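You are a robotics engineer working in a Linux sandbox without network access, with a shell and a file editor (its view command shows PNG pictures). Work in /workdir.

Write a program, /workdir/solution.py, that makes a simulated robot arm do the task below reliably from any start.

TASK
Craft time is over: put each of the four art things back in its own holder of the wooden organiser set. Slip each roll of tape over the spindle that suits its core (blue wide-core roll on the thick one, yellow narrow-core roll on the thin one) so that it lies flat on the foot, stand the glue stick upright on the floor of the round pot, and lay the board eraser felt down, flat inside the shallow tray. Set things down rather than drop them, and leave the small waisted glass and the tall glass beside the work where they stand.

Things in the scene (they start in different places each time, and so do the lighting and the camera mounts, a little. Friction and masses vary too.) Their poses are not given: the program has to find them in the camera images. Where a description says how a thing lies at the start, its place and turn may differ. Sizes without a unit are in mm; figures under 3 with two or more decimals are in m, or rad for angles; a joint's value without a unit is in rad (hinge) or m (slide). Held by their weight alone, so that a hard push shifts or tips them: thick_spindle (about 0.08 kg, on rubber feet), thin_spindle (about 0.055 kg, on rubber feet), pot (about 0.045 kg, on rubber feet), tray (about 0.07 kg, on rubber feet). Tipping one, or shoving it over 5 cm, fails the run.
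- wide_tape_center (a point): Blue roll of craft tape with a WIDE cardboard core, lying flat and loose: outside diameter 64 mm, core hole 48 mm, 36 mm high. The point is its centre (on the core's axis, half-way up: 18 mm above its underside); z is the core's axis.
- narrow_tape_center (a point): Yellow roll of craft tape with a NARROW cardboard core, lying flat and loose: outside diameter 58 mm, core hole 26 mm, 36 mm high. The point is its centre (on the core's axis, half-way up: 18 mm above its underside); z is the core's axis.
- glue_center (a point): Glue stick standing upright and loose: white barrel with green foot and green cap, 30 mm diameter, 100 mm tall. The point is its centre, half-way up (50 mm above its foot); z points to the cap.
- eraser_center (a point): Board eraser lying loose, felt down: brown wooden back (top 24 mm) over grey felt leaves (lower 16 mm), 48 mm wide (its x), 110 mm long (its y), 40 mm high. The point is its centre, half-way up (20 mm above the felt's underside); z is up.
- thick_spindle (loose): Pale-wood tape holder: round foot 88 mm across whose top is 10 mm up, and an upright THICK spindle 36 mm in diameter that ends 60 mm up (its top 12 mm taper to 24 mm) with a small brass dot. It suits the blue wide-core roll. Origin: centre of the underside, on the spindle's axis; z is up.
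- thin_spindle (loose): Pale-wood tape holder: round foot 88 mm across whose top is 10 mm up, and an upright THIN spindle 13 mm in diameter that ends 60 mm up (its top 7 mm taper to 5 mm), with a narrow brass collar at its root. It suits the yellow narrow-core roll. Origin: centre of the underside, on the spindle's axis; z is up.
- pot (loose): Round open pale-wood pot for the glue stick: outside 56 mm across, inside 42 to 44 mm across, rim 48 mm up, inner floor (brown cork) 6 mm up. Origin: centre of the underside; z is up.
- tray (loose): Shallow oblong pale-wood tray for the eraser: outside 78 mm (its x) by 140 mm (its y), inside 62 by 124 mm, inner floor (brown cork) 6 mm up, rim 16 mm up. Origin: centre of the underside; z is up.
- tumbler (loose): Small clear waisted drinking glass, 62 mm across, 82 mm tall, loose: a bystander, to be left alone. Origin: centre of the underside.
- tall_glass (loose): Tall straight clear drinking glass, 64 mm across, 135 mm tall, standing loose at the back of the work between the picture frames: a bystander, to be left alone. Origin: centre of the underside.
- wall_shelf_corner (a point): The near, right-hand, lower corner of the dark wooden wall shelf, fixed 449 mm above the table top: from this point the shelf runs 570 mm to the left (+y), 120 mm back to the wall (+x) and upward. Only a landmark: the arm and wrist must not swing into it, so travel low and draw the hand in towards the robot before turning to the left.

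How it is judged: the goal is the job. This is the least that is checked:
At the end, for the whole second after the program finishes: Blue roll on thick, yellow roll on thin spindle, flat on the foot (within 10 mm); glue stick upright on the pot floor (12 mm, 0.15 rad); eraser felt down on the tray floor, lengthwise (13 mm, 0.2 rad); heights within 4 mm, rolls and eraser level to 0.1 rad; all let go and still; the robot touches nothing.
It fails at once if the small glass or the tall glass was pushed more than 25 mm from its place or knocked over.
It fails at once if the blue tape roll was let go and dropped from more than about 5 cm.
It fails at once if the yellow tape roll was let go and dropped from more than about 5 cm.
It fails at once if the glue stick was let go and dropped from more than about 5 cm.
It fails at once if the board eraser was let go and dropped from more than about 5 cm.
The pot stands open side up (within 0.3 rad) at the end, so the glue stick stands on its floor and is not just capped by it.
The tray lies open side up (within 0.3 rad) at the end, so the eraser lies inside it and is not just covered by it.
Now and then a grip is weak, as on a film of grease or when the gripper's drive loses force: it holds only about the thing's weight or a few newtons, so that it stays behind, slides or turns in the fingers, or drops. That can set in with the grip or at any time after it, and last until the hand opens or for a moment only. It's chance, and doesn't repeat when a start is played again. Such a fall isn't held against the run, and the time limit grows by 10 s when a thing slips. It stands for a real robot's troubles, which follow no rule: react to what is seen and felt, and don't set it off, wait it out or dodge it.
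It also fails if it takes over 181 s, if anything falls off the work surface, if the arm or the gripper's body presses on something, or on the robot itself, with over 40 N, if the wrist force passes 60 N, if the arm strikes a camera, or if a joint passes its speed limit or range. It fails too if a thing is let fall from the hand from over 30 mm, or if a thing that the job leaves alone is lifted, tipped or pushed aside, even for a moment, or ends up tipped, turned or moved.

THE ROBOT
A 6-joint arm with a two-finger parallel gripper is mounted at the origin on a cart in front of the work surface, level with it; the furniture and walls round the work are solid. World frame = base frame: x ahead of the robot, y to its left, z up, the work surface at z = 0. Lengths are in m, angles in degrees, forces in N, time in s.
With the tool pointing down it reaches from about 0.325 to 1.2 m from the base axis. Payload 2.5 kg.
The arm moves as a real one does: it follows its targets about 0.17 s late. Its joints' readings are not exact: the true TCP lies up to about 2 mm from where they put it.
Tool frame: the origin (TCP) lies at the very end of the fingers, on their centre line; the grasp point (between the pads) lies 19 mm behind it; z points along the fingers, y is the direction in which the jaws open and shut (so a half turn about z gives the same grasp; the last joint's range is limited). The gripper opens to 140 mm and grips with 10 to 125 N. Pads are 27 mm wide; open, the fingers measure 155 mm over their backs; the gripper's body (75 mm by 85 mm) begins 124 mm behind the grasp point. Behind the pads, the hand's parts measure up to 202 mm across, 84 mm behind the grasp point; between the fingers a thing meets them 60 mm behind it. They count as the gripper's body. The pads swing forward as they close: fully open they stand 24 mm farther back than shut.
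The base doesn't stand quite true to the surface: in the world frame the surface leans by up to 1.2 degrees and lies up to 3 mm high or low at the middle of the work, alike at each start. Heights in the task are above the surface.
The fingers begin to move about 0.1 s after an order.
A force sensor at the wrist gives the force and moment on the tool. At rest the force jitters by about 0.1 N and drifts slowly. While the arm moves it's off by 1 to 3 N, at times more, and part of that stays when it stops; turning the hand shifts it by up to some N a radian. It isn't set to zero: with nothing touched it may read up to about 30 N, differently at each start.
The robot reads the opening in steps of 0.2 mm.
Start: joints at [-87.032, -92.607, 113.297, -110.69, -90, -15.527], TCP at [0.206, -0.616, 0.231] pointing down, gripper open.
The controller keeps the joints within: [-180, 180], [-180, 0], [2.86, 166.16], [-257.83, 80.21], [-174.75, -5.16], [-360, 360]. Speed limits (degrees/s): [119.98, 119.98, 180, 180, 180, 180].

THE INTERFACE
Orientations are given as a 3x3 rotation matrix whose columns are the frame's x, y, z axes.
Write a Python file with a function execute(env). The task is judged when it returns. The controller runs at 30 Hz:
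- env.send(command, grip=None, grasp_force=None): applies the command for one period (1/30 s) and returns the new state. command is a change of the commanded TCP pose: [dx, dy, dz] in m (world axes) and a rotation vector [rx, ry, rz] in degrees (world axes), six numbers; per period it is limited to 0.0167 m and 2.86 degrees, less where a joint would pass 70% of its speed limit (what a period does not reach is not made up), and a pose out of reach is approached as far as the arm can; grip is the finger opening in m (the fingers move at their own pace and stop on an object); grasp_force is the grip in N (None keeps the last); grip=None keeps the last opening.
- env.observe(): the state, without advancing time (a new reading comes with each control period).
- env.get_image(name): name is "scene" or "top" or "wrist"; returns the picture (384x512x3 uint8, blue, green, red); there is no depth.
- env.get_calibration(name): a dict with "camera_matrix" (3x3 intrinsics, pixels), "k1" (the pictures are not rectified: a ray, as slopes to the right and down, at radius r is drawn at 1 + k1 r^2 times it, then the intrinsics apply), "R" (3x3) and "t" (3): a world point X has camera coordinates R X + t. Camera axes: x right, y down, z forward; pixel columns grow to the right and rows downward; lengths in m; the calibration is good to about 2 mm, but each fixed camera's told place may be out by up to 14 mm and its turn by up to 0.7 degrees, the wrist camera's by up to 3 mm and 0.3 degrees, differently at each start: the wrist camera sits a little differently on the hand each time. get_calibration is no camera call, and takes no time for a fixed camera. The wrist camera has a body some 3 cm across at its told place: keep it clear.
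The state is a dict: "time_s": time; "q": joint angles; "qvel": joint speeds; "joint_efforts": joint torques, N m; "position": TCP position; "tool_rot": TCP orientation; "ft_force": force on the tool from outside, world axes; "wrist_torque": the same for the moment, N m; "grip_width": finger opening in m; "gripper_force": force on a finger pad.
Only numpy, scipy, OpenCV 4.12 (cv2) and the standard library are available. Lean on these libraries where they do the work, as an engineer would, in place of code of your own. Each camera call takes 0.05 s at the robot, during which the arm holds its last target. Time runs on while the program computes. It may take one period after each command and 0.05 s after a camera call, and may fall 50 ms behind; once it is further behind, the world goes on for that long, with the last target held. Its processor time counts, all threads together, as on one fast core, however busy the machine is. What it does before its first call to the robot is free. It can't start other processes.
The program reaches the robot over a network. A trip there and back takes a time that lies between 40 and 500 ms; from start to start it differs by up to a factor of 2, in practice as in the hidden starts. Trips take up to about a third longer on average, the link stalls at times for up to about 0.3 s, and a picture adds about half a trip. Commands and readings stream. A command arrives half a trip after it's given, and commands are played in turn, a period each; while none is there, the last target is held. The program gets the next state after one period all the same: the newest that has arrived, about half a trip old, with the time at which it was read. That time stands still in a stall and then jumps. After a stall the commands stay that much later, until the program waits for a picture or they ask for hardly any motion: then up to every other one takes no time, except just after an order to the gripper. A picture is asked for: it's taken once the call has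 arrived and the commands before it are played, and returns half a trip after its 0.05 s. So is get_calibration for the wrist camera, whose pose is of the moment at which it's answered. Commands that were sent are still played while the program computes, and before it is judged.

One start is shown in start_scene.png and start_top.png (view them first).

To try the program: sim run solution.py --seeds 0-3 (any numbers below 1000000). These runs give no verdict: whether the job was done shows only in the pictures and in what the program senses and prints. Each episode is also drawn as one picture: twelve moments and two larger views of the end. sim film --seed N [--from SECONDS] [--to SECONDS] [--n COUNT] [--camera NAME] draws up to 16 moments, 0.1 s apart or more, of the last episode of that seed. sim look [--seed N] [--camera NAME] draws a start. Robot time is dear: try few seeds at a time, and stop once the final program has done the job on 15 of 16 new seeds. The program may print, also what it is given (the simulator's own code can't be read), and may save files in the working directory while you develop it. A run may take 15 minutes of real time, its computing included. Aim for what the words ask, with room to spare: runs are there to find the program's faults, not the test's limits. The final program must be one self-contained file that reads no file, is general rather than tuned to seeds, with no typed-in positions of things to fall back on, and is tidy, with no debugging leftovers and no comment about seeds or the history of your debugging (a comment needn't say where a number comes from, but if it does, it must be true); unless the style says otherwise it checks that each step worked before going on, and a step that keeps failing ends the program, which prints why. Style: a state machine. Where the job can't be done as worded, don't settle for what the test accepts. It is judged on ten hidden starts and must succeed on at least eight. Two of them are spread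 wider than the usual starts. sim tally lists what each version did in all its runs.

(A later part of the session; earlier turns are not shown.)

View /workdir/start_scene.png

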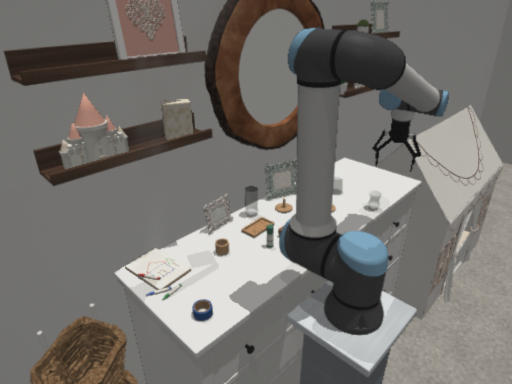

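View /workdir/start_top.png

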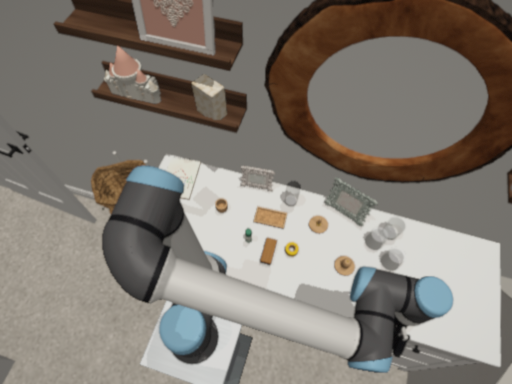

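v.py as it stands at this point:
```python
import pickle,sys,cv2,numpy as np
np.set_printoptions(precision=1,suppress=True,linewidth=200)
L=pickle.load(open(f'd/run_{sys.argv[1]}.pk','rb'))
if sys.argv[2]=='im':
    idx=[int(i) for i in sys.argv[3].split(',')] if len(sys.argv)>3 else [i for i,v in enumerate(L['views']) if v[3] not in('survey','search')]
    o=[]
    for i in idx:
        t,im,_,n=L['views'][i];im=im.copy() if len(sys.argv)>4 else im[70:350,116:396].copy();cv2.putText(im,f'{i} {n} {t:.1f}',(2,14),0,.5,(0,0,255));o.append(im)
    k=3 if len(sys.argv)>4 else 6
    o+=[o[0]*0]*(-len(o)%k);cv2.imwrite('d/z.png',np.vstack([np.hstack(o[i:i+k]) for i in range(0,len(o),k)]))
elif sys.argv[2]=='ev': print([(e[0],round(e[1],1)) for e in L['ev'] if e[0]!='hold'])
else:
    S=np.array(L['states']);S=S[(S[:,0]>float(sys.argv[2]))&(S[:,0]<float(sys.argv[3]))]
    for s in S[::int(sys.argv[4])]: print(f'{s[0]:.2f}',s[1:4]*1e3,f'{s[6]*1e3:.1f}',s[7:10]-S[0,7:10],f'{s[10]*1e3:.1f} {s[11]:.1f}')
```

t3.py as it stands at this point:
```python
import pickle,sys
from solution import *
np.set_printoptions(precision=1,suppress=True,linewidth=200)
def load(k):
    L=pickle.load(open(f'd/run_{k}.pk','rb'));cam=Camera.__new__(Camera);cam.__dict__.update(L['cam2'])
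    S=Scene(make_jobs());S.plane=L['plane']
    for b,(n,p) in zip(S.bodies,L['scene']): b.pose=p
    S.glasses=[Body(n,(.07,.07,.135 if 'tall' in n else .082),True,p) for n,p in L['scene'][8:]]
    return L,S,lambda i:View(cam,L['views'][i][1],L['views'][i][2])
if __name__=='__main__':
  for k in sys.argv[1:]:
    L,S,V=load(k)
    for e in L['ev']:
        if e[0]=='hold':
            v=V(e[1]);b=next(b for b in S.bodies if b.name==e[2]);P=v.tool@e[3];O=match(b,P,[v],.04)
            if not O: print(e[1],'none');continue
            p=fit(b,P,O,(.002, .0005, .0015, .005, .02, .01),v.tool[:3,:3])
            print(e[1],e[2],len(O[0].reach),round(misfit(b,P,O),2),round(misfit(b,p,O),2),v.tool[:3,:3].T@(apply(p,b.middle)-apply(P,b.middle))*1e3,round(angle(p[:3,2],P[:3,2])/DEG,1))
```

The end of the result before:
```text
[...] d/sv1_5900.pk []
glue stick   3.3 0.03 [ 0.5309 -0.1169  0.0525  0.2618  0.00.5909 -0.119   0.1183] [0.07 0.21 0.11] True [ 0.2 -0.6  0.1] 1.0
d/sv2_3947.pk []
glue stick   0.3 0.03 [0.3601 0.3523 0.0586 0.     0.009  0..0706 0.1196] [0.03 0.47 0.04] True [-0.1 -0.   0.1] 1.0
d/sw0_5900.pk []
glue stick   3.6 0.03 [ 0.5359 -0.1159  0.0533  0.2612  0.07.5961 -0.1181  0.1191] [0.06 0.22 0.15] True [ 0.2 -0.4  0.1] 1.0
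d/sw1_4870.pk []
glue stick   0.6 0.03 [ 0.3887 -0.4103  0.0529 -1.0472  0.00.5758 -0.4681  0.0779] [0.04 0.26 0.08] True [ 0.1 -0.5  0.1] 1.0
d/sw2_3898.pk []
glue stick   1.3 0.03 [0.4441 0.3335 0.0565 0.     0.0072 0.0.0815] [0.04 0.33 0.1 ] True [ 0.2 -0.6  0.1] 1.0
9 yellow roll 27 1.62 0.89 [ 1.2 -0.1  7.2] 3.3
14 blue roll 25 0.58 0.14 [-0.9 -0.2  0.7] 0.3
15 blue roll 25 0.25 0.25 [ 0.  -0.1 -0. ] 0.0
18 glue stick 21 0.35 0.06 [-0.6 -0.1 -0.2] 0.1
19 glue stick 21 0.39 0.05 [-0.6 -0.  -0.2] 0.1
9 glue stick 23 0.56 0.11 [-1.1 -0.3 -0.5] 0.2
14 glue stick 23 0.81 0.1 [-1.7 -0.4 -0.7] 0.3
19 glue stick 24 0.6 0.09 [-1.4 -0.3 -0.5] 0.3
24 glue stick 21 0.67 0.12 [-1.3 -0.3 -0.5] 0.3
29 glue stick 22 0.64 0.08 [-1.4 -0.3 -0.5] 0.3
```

```bash
cd /workdir; time ./go 0-3
```

```text
seed 0: ran (85.37 s, 0.94 s of it while the program computed)
  peaks (forces smoothed over 0.04 s; joint_speed as a share of its limit): {'wrist_N': 16.72, 'joint_speed': 0.54}
  printed:
      18.9 s  everything found
          key 3898 plane [-5.2 -1.6  6.3] [array([ 636., -116.]), array([ 390., -584.])]
          18.9 plan yellow roll 0.2 0.058 False [ 505.5 -308.    -1.2    0.     0.4    0.1] [ 488.5 -502.7    7.6    0.     0.4    0.1]
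          refine [-1.4  0.1  0. ]
          hold [1.  0.2] [-0.9 -0.1  0.3] w 57.9 F 25.2
          hold [0.5 0.2] [-0.2 -0.   0.5] w 57.9 F 25.2
          gap -5.0 peakF [0.9 1.6 4.1]
      36.4 s  yellow roll: in its holder
          rel [ 1.1 -0.5  9.7] tilt 0.2 yaw -0.0
          36.4 plan blue roll 0.2 0.064 False [ 516.9 -142.6   -1.     0.     0.4    0.1] [543.2  29.4  10.    0.    0.4   0.1]
          refine [-1.2 -0.3  0. ]
          hold [1.2 0.3] [-0.9 -0.1  0.7] w 62.7 F 25.3
          hold [0.1 0. ] [-0.1 -0.   0. ] w 62.7 F 25.3
          gap 0.3 peakF [1.2 1.4 2.5]
      52.9 s  blue roll: in its holder
          rel [0.5 0.1 9.1] tilt 0.4 yaw -0.1
          52.9 plan glue stick 1.1 0.03 False [444.  333.7  54.7   0.    0.4   0.1] [576.1 128.7  59.2   0.    0.4   0.1]
          refine [-0.7 -0.8  0. ]
          hold [0.1 0. ] [-0.1 -0.1 -0. ] w 28.9 F 25.0
          hold [0.1 0. ] [-0.  -0.  -0.1] w 28.9 F 25.0
          gap 0.6 peakF [ 3.5  1.3 17. ]
      68.5 s  glue stick: in its holder
          rel [ 0.2 -0.1  6. ] tilt 0.0 yaw -0.0
          68.5 plan eraser 5.8 0.048 False [430.4 104.9  12.1 -65.8 -13.3  -6.1] [ 669.6 -246.2   15.5  -77.5  -14.3   -3.2]
          refine [-0.7 -1.1  0. ]
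          hold [2.1 0.5] [ 1.2 -0.  -1.7] w 47.2 F 25.3
          hold [1.  0.1] [ 0.4  0.2 -0.9] w 47.2 F 25.3
          gap 3.5 peakF [3.  2.7 7.4]
      84.0 s  eraser: in its holder
          rel [1.  0.7 9.3] tilt 0.1 yaw 0.7
      84.0 s  all four things are in their holders
seed 1: ran (78.48 s, 1.12 s of it while the program computed)
  peaks (forces smoothed over 0.04 s; joint_speed as a share of its limit): {'wrist_N': 32.96, 'joint_speed': 0.45}
  printed:
      17.1 s  everything found
          key 1151 plane [-6.2 -2.6  6.8] [array([ 712., -182.]), array([ 306., -548.])]
          17.1 plan glue stick 0.4 0.03 False [ 392.9 -252.4   50.1  -15.     0.4    0.2] [ 597.  -162.4   56.1  -15.     0.4    0.2]
          refine [-0.6  0.8  0. ]
          hold [1.  0.2] [-0.9 -0.4 -0.4] w 28.9 F 24.6
          hold [0.3 0.3] [ 0.1 -0.1 -0.3] w 28.9 F 24.6
          gap 0.7 peakF [ 3.   2.7 15.9]
      31.4 s  glue stick: in its holder
          rel [ 0.9 -0.3  6.1] tilt 0.1 yaw 15.0
          31.4 plan yellow roll 0.2 0.058 False [437.5   4.8  -0.  -15.    0.4   0.2] [ 462.6 -532.9    6.3  -15.     0.4    0.2]
          refine [-0.7 -0.2  0. ]
          hold [0.8 0.4] [-0.6 -0.4  0. ] w 57.9 F 25.2
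          hold [0.1 0.8] [ 0.  -0.1  0. ] w 57.9 F 25.2
          gap 1.4 peakF [ 2.7  6.4 15.7]
      47.3 s  yellow roll: in its holder
          rel [ 0.5 -0.   9.9] tilt 0.3 yaw 15.1
          47.3 plan blue roll 0.2 0.064 False [ 459.4 -359.1   -3.4  -15.     0.4    0.2] [541.6 105.1   9.6 -15.    0.4   0.2]
          refine [-1.3  1.4  0. ]
          hold [0.9 0.1] [-0.8 -0.5 -0.1] w 61.6 F 25.3
          hold [0.4 0.2] [-0.1 -0.1  0.3] w 61.6 F 25.3
          gap -0.3 peakF [15.4  1.3 32.5]
      62.8 s  blue roll: in its holder
          rel [ 0.6 -0.1  9.5] tilt 0.4 yaw 15.0
          62.8 plan eraser 1.2 0.048 False [344.7 272.8  12.2 -32.7   0.4   0.2] [ 559.  -316.3   13.7  -74.2    0.4    0.2]
          refine [ 0.2 -0.1  0. ]
          hold [1.9 0.8] [ 0.7 -0.6 -1.6] w 47.2 F 25.5
          hold [0.8 0.4] [ 0.3  0.  -0.8] w 47.2 F 25.5
          gap 3.4 peakF [ 3.1  2.9 10.2]
      77.1 s  eraser: in its holder
          rel [ 0.3 -0.4 10.1] tilt 0.5 yaw 0.1
      77.1 s  all four things are in their holders
seed 2: ran (57.27 s, 0.47 s of it while the program computed)
  peaks (forces smoothed over 0.04 s; joint_speed as a share of its limit): {'wrist_N': 2.28, 'joint_speed': 0.44}
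  printed:
    numpy/_core/fromnumeric.py:3860: RuntimeWarning: Mean of empty slice.
      return _methods._mean(a, axis=axis, dtype=dtype,
    numpy/_core/_methods.py:144: RuntimeWarning: invalid value encountered in scalar divide
      ret = ret.dtype.type(ret / rcount)
      17.2 s  everything found
          key 290 plane [-5.4  4.   8.3] [array([ 714., -174.]), array([ 306., -436.])]
          17.2 plan eraser 1.7 0.048 False [ 366.2 -266.9    8.2   66.4    0.5   -0.2] [ 433.8 -539.1   12.2  109.7    0.5   -0.2]
      19.7 s  eraser: not where it was
          refine [0. 0. 0.]
    Stopped: the eraser is nowhere to be seen
seed 3: ran (93.96 s, 1.58 s of it while the program computed)
  peaks (forces smoothed over 0.04 s; joint_speed as a share of its limit): {'wrist_N': 36.97, 'joint_speed': 0.45}
  printed:
      28.8 s  everything found
          key 3557 plane [ -4.3 -10.    4.4] [array([ 692., -186.]), array([ 420., -538.])]
          28.8 plan glue stick 0.2 0.03 False [393.5 342.8  55.7   0.    0.3   0.6] [480.3 220.4  60.3   0.    0.3   0.6]
          refine [-0.5 -0.9  0. ]
          hold [0.4 0.1] [-0.3 -0.1 -0.1] w 28.9 F 25.1
          hold [0.3 0.1] [ 0.  -0.1 -0.3] w 28.9 F 25.1
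          gap 1.3 peakF [ 5.7  2.  21.3]
      42.6 s  glue stick: in its holder
          rel [-0.2 -0.   6. ] tilt 0.0 yaw 0.0
          42.6 plan yellow roll 0.2 0.058 False [431.8 -69.8   1.8   0.    0.3   0.6] [ 576.  -173.3    9.9    0.     0.3    0.6]
          refine [-0.4 -0.3  0. ]
          hold [6.8 2.8] [ 2.4 -0.2  6.4] w 55.6 F 5.8
      48.5 s  yellow roll: the grip does not hold
          51.2 plan yellow roll 0.2 0.058 False [431.4 -70.1   1.8   0.    0.3   0.6] [ 576.  -173.3    9.9    0.     0.3    0.6]
          refine [-6.7  0.3  0. ]
          hold [0.9 0.3] [-0.7 -0.4  0.6] w 55.6 F 25.1
          hold [0.4 0.3] [-0.2 -0.1  0.3] w 55.6 F 25.1
          gap 0.5 peakF [13.8  9.2 35. ]
      64.6 s  yellow roll: does not look seated
          rel [ 0.3 -0.1 10. ] tilt 0.0 yaw -0.0
      69.6 s  yellow roll: in its holder
          rel [ 2.3 -0.  10.7] tilt 0.6 yaw -4.4
          69.6 plan blue roll 0.2 0.064 False [ 443.6 -230.4    0.1    0.     0.3    0.6] [ 564.1 -315.     8.6   -0.3    0.3    0.6]
          refine [-0.6 -0.1  0. ]
          hold [1.4 0.5] [-0.9 -0.4  1. ] w 62.1 F 25.3
          hold [0.1 0. ] [-0.  -0.1  0.1] w 62.1 F 25.3
          gap 0.3 peakF [ 8.7  9.  24.5]
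      84.5 s  blue roll: in its holder
          rel [ 0.8 -0.2  9.9] tilt 0.4 yaw 0.1
          84.5 plan eraser 0.9 0.048 False [ 325.2 -344.3   11.8  -66.9    0.3    0.6] [520.6  21.5  17.5 -65.3   0.3   0.6]
      86.6 s  eraser: not where it was
          refine [0. 0. 0.]
      92.1 s  eraser: found
          rel [-324.  -256.8   55.5] tilt 179.4 yaw 11.6
    Stopped: no room for the hand to move the eraser
seed 0 drawn, picture: /workdir/pics/film_13_0.png
seed 1 drawn, picture: /workdir/pics/film_13_1.png
seed 2 drawn, picture: /workdir/pics/film_13_2.png
seed 3 drawn, picture: /workdir/pics/film_13_3.png
4 run

real	6m7.350s
user	0m0.085s
sys	0m0.037s
```

View /workdir/pics/film_13_0.png

```bash
cd /workdir; python3 v.py 290 im 0,1,2,3,4,5,6,7,8 f; cp d/z.png d/z2.png; python3 v.py 3557 im; python3 v.py 1151 59 61.5 2; python3 v.py 3557 46 49 3;python3 v.py 3898 33 35 3
```

View /workdir/d/z2.png

View /workdir/d/z.png

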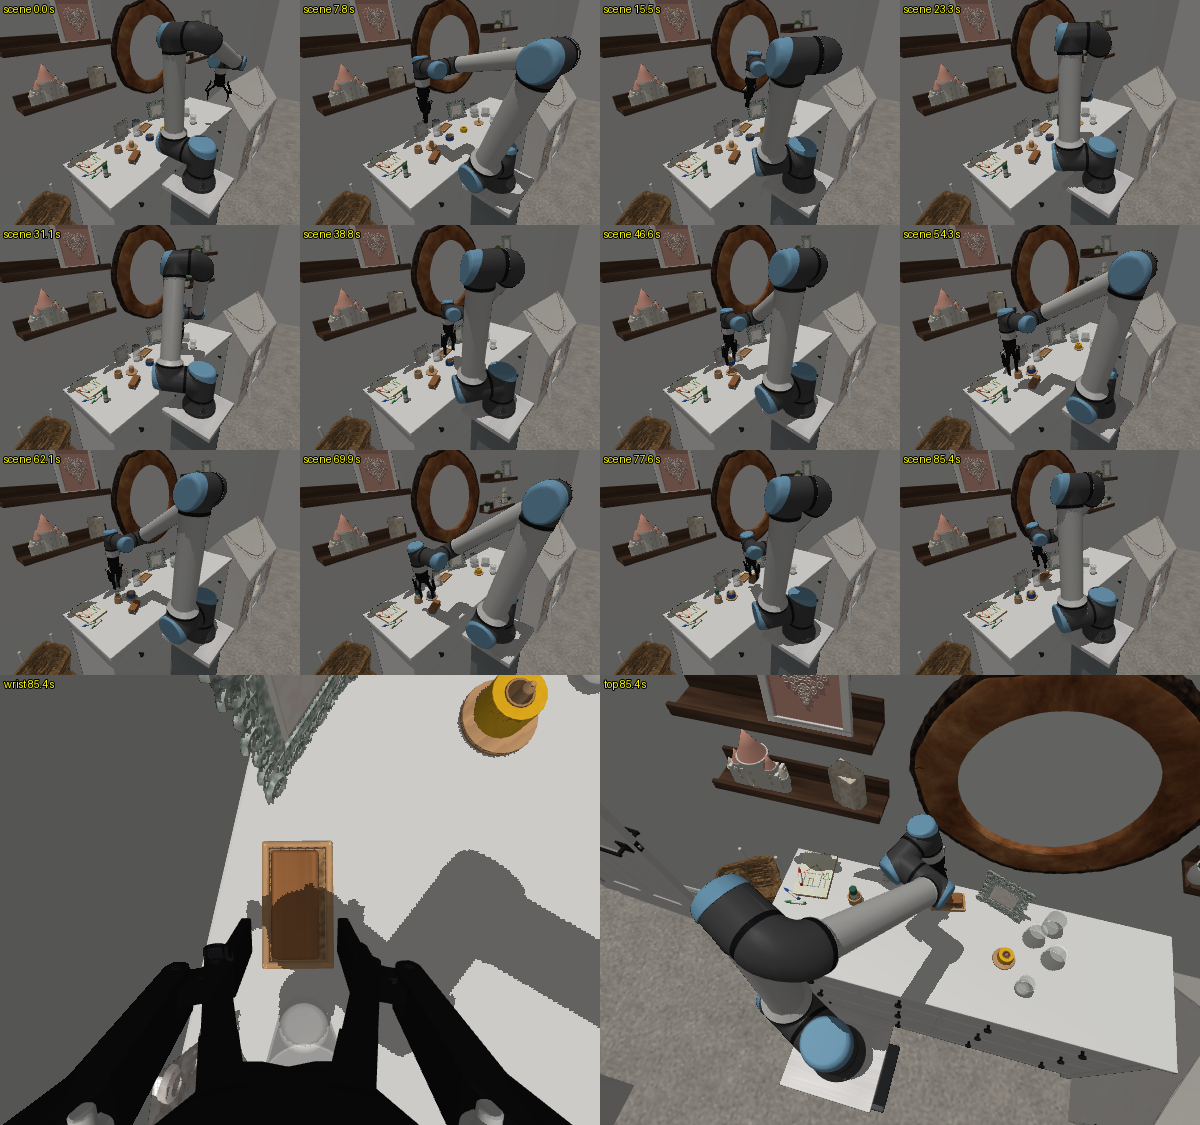

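```text
59.01 [542.3 104.3  12.9] 12.8 [0. 0. 0.] 61.6 25.3
59.07 [542.3 104.3  12.8] 12.8 [-0.  -0.   0.1] 61.6 25.3
59.15 [542.3 104.3  12.8] 12.6 [0.  0.1 0.1] 61.6 25.3
59.15 [542.3 104.3  12.8] 12.4 [0.  0.1 0.1] 61.6 25.3
59.28 [542.3 104.3  12.8] 12.1 [0.  0.2 0.2] 61.6 25.3
59.35 [542.3 104.3  12.8] 11.8 [-0.   0.   0.1] 61.6 25.3
59.42 [542.3 104.3  12.7] 11.6 [-0.1  0.1  0.1] 61.6 25.3
59.48 [542.3 104.3  12.7] 11.3 [-0.   0.1  0.2] 61.6 25.3
59.55 [542.4 104.3  12.5] 11.0 [0.  0.  0.2] 61.6 25.3
59.60 [542.3 104.3  12.3] 10.8 [0.1 0.1 0.1] 61.6 25.3
59.67 [542.3 104.3  12.1] 10.5 [0.1 0.3 0.2] 61.6 25.3
59.75 [542.3 104.3  11.8] 10.2 [-0.   0.   0.1] 61.6 25.3
59.79 [542.3 104.3  11.6] 10.0 [-0.1  0.   0.1] 61.6 25.3
59.88 [542.3 104.3  11.3] 9.7 [-0.   0.1  0.2] 61.6 25.3
59.95 [542.3 104.3  11. ] 9.4 [ 0.  -0.1  0.1] 61.6 25.3
60.01 [542.3 104.3  10.7] 9.2 [-0.2  0.   0. ] 61.6 25.3
60.07 [542.3 104.3  10.5] 8.9 [-0.2  0.   0.2] 61.6 25.3
60.15 [542.4 104.3  10.2] 8.6 [-0.2  0.   0. ] 61.6 25.3
60.21 [542.3 104.3   9.9] 8.4 [-0.2 -0.1  0.1] 61.6 25.3
60.26 [542.3 104.3   9.7] 8.1 [-0.2  0.1  0.3] 61.6 25.3
60.33 [542.4 104.3   9.5] 8.0 [-1.5  0.1  4.8] 61.6 25.6
60.42 [542.5 104.3   9.3] 9.6 [-6.4  0.  14.6] 61.6 26.4
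60.48 [542.6 104.3   9.2] 9.6 [-10.8   0.1  23.2] 61.6 27.1
60.55 [542.7 104.2   9.2] 9.6 [-11.3   0.4  27.8] 61.6 27.5
60.62 [542.8 104.3   9.1] 9.6 [-14.8   0.7  32. ] 61.6 27.9
60.67 [542.7 104.3   9.3] 9.6 [-7.4  0.4 17.6] 61.6 26.7
60.73 [542.7 104.3   9.4] 9.6 [-2.5  0.   7. ] 61.6 25.8
60.81 [542.6 104.3   9.5] 9.6 [-0.1 -0.2  2.5] 61.6 25.4
60.88 [542.6 104.3   9.6] 9.6 [ 0.3 -0.   1.2] 61.6 25.3
60.95 [542.4 104.3   9.6] 9.6 [-0.2 -0.   0.8] 69.4 0.0
61.02 [542.4 104.3   9.6] 9.6 [-0.1  0.1  0.8] 79.7 0.0
61.08 [542.4 104.3   9.6] 9.7 [-0.1  0.   0.8] 79.9 0.0
61.12 [542.4 104.3   9.6] 11.2 [-0.1 -0.1  0.8] 79.9 0.0
61.22 [542.4 104.3   9.6] 16.2 [-0.2  0.   0.8] 79.9 0.0
61.28 [542.4 104.3   9.6] 24.7 [-0.1 -0.1  0.7] 79.9 0.0
61.34 [542.3 104.3   9.7] 34.6 [-0.2 -0.2  0.4] 79.9 0.0
61.41 [542.2 104.3  10.9] 44.6 [-0.2  0.3 -0.2] 79.9 0.0
61.46 [542.1 104.3  13.1] 54.6 [ 0.  -0.5 -0.2] 79.9 0.0
46.01 [432.  -70.2  35.5] 4.4 [0. 0. 0.] 78.1 0.0
46.10 [431.9 -70.2  26.8] 1.8 [-1.2  0.4 -1.6] 78.1 0.0
46.21 [431.7 -70.2  16.8] 1.8 [-0.   0.2 -0.5] 78.1 0.0
46.31 [431.5 -70.1   8.4] 1.8 [-0.2  0.1 -1.6] 78.1 0.0
46.38 [431.3 -70.    5. ] 1.8 [-0.   0.3 -1.1] 78.1 0.0
46.51 [431.3 -70.    2.4] 1.8 [-0.2 -0.2 -1. ] 78.1 0.0
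46.60 [431.4 -70.1   2. ] 1.8 [-0.1 -0.2 -1. ] 78.1 0.0
46.71 [431.4 -70.1   1.9] 1.8 [-0.1 -0.3 -0.8] 78.1 0.0
46.79 [431.4 -70.1   1.8] 1.8 [-0.1 -0.1 -0.7] 78.1 0.0
46.91 [431.4 -70.1   1.8] 1.8 [-0.  -0.1 -0.9] 77.2 0.0
47.00 [431.4 -70.1   1.8] 1.8 [-3.4  5.7 22.8] 56.1 23.0
47.09 [431.6 -70.2   2. ] 1.8 [-2.   1.4  6.3] 56.1 24.2
47.19 [431.6 -70.2   1.9] 1.8 [ 0.2 -0.2  1.2] 55.6 29.7
47.27 [431.4 -70.1   1.8] 2.4 [ 0.2 -0.4 -0.6] 56.3 6.9
47.39 [431.5 -70.1   1.8] 6.0 [ 0.1 -0.4 -0.6] 56.3 5.8
47.50 [431.4 -70.1   1.9] 11.7 [ 0.1 -0.3 -1.5] 56.3 5.7
47.60 [431.3 -70.    2.7] 15.7 [-0.2 -0.5 -1.8] 56.3 5.6
47.70 [431.3 -70.    5.6] 16.8 [ 0.   0.1 -1.4] 56.3 5.2
47.80 [431.3 -70.1   9.9] 16.8 [ 0.1 -0.5 -1.5] 56.3 4.7
47.91 [431.4 -70.1  14. ] 16.8 [ 0.1  0.3 -0.8] 56.3 4.4
48.00 [431.5 -70.1  15.8] 16.8 [-0.1  0.  -1.5] 56.3 5.7
48.11 [431.4 -70.1  16.5] 16.8 [-0.3 -0.1 -1.2] 56.3 5.7
48.21 [431.4 -70.1  16.7] 16.8 [ 0.1 -0.2 -1.4] 56.3 5.7
48.58 [431.4 -70.1  16.8] 16.8 [-0.  -0.2 -1.4] 56.3 5.8
48.70 [431.4 -70.1  16.8] 16.0 [-0.5  0.2 -0.1] 55.9 12.1
48.79 [431.4 -70.1  16.8] 13.3 [-0.5  0.1 -0.1] 55.9 12.1
48.89 [431.4 -70.1  16.8] 10.3 [-0.9  0.5  1.8] 55.9 12.2
48.98 [431.7 -70.2  16.5] 13.0 [-7.7  4.9 22.2] 56.1 13.8
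33.03 [ 489.8 -502.9    7.3] 5.0 [0. 0. 0.] 55.9 20.7
33.14 [ 489.7 -502.9    6.8] 4.6 [ 0.3  0.3 -0.2] 55.9 20.9
33.19 [ 489.8 -502.9    6.7] 4.2 [0.4 0.2 0.2] 55.9 21.0
33.33 [ 489.8 -502.9    6.1] 3.8 [0.2 0.2 0.1] 55.9 21.3
33.42 [ 489.7 -502.9    5.8] 3.5 [0.1 0.1 0.1] 55.9 21.5
33.51 [ 489.8 -502.9    5.4] 3.4 [0.  0.3 0.1] 55.9 21.7
33.64 [ 489.7 -502.9    4.8] 3.4 [ 0.4  0.1 -0.1] 55.9 22.0
33.73 [ 489.8 -502.9    4.5] 3.4 [0.1 0.3 0. ] 55.9 22.2
33.84 [ 489.8 -502.9    4.1] 3.4 [0.4 0.1 0.1] 55.9 22.5
33.92 [ 489.8 -502.9    3.8] 3.4 [0.2 0.  0.4] 55.9 22.7
34.01 [ 489.8 -503.     3.7] 3.4 [-0.2 -0.1  2.4] 55.9 23.9
34.12 [ 489.8 -503.1    3.7] 3.4 [-0.2 -0.1  2.7] 55.9 24.1
34.25 [ 489.8 -503.1    3.7] 3.4 [ 0.1 -1.2 -2. ] 58.2 0.0
34.33 [ 489.7 -502.9    3.5] 3.4 [ 0.2 -0.9 -2.3] 73.5 0.0
34.39 [ 489.7 -502.8    3.4] 3.9 [ 0.1 -1.  -2.2] 74.0 0.0
34.39 [ 489.7 -502.8    3.4] 10.0 [ 0.1 -1.  -2.2] 74.0 0.0
34.62 [ 489.7 -502.9    3.4] 23.4 [ 0.2 -1.  -2.2] 74.0 0.0
34.73 [ 489.7 -502.9    3.4] 38.4 [ 0.2 -1.  -2.3] 74.0 0.0
34.83 [ 489.7 -502.9    3.4] 53.4 [ 0.3 -0.9 -2.2] 74.0 0.0
34.89 [ 489.6 -502.8    3.8] 68.4 [ 0.1 -0.5 -2.7] 74.0 0.0
```

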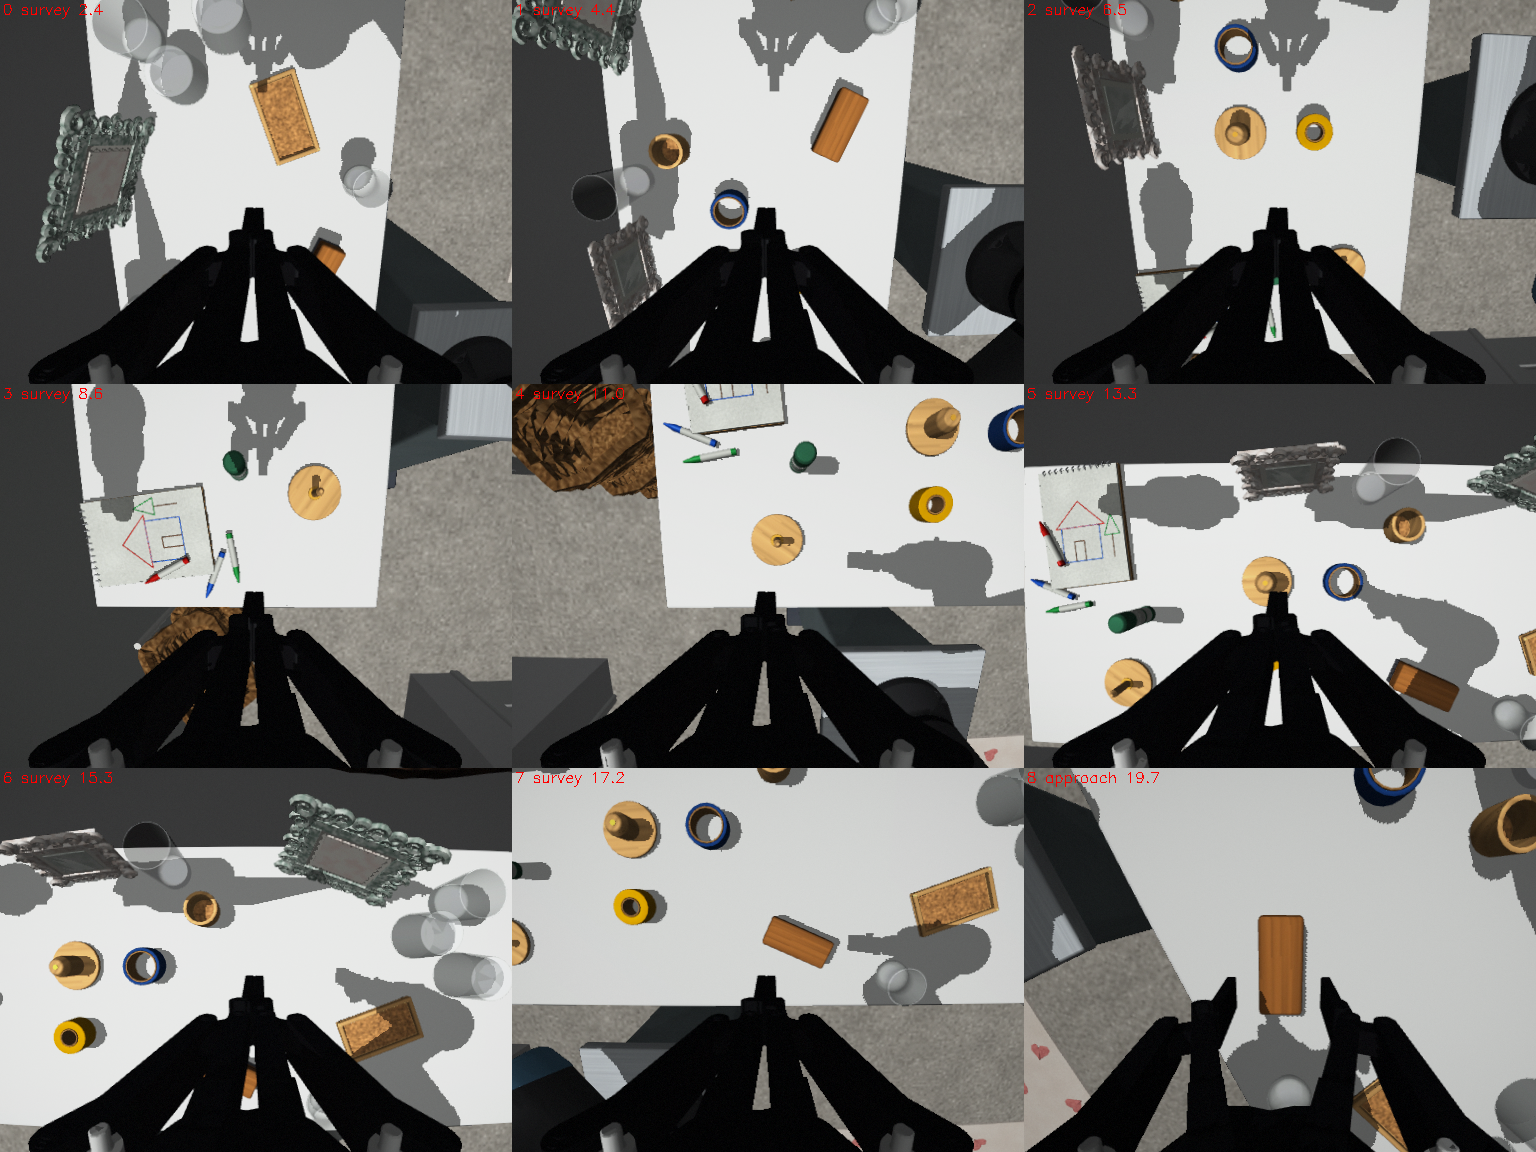

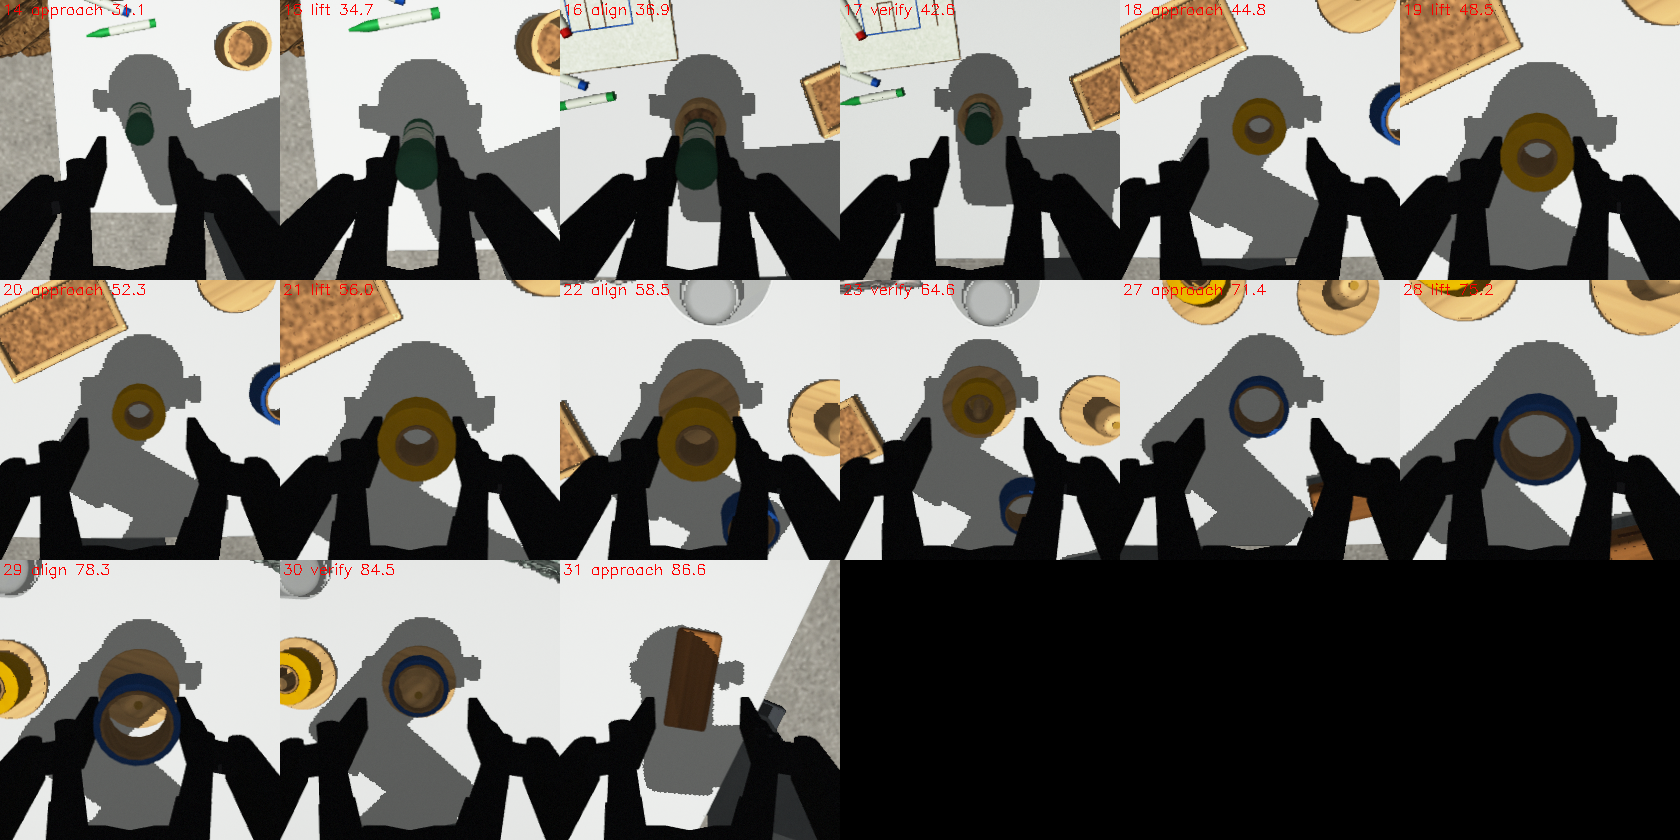

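```bash
cd /workdir; cat > t4.py <<'E'
from t3 import *
rows=[]
for k,idx in ((3557,(23,31,6,2)),(290,(7,8,6,1)),(3898,(-1,-2,11,6)),(1151,(-1,-2,15,6))):
    L,S,V=load(k);r=[]
    for i in idx:
        v=V(i);im=v.tint+v.grey[...,None];f=lambda g:cv2.applyColorMap(np.clip(g,0,255).astype(np.uint8),cv2.COLORMAP_JET)*v.coloured[...,None]
        red=np.log((im[...,2]+1)/(im[...,1]+1))
        r.append(np.vstack([f((v.hue-20)*8)[40:280,30:480],f(red*400)[40:280,30:480]]))
    rows.append(np.hstack(r))
cv2.imwrite('d/z.png',np.vstack(rows))
E
python3 t4.py
```

View /workdir/d/z.png

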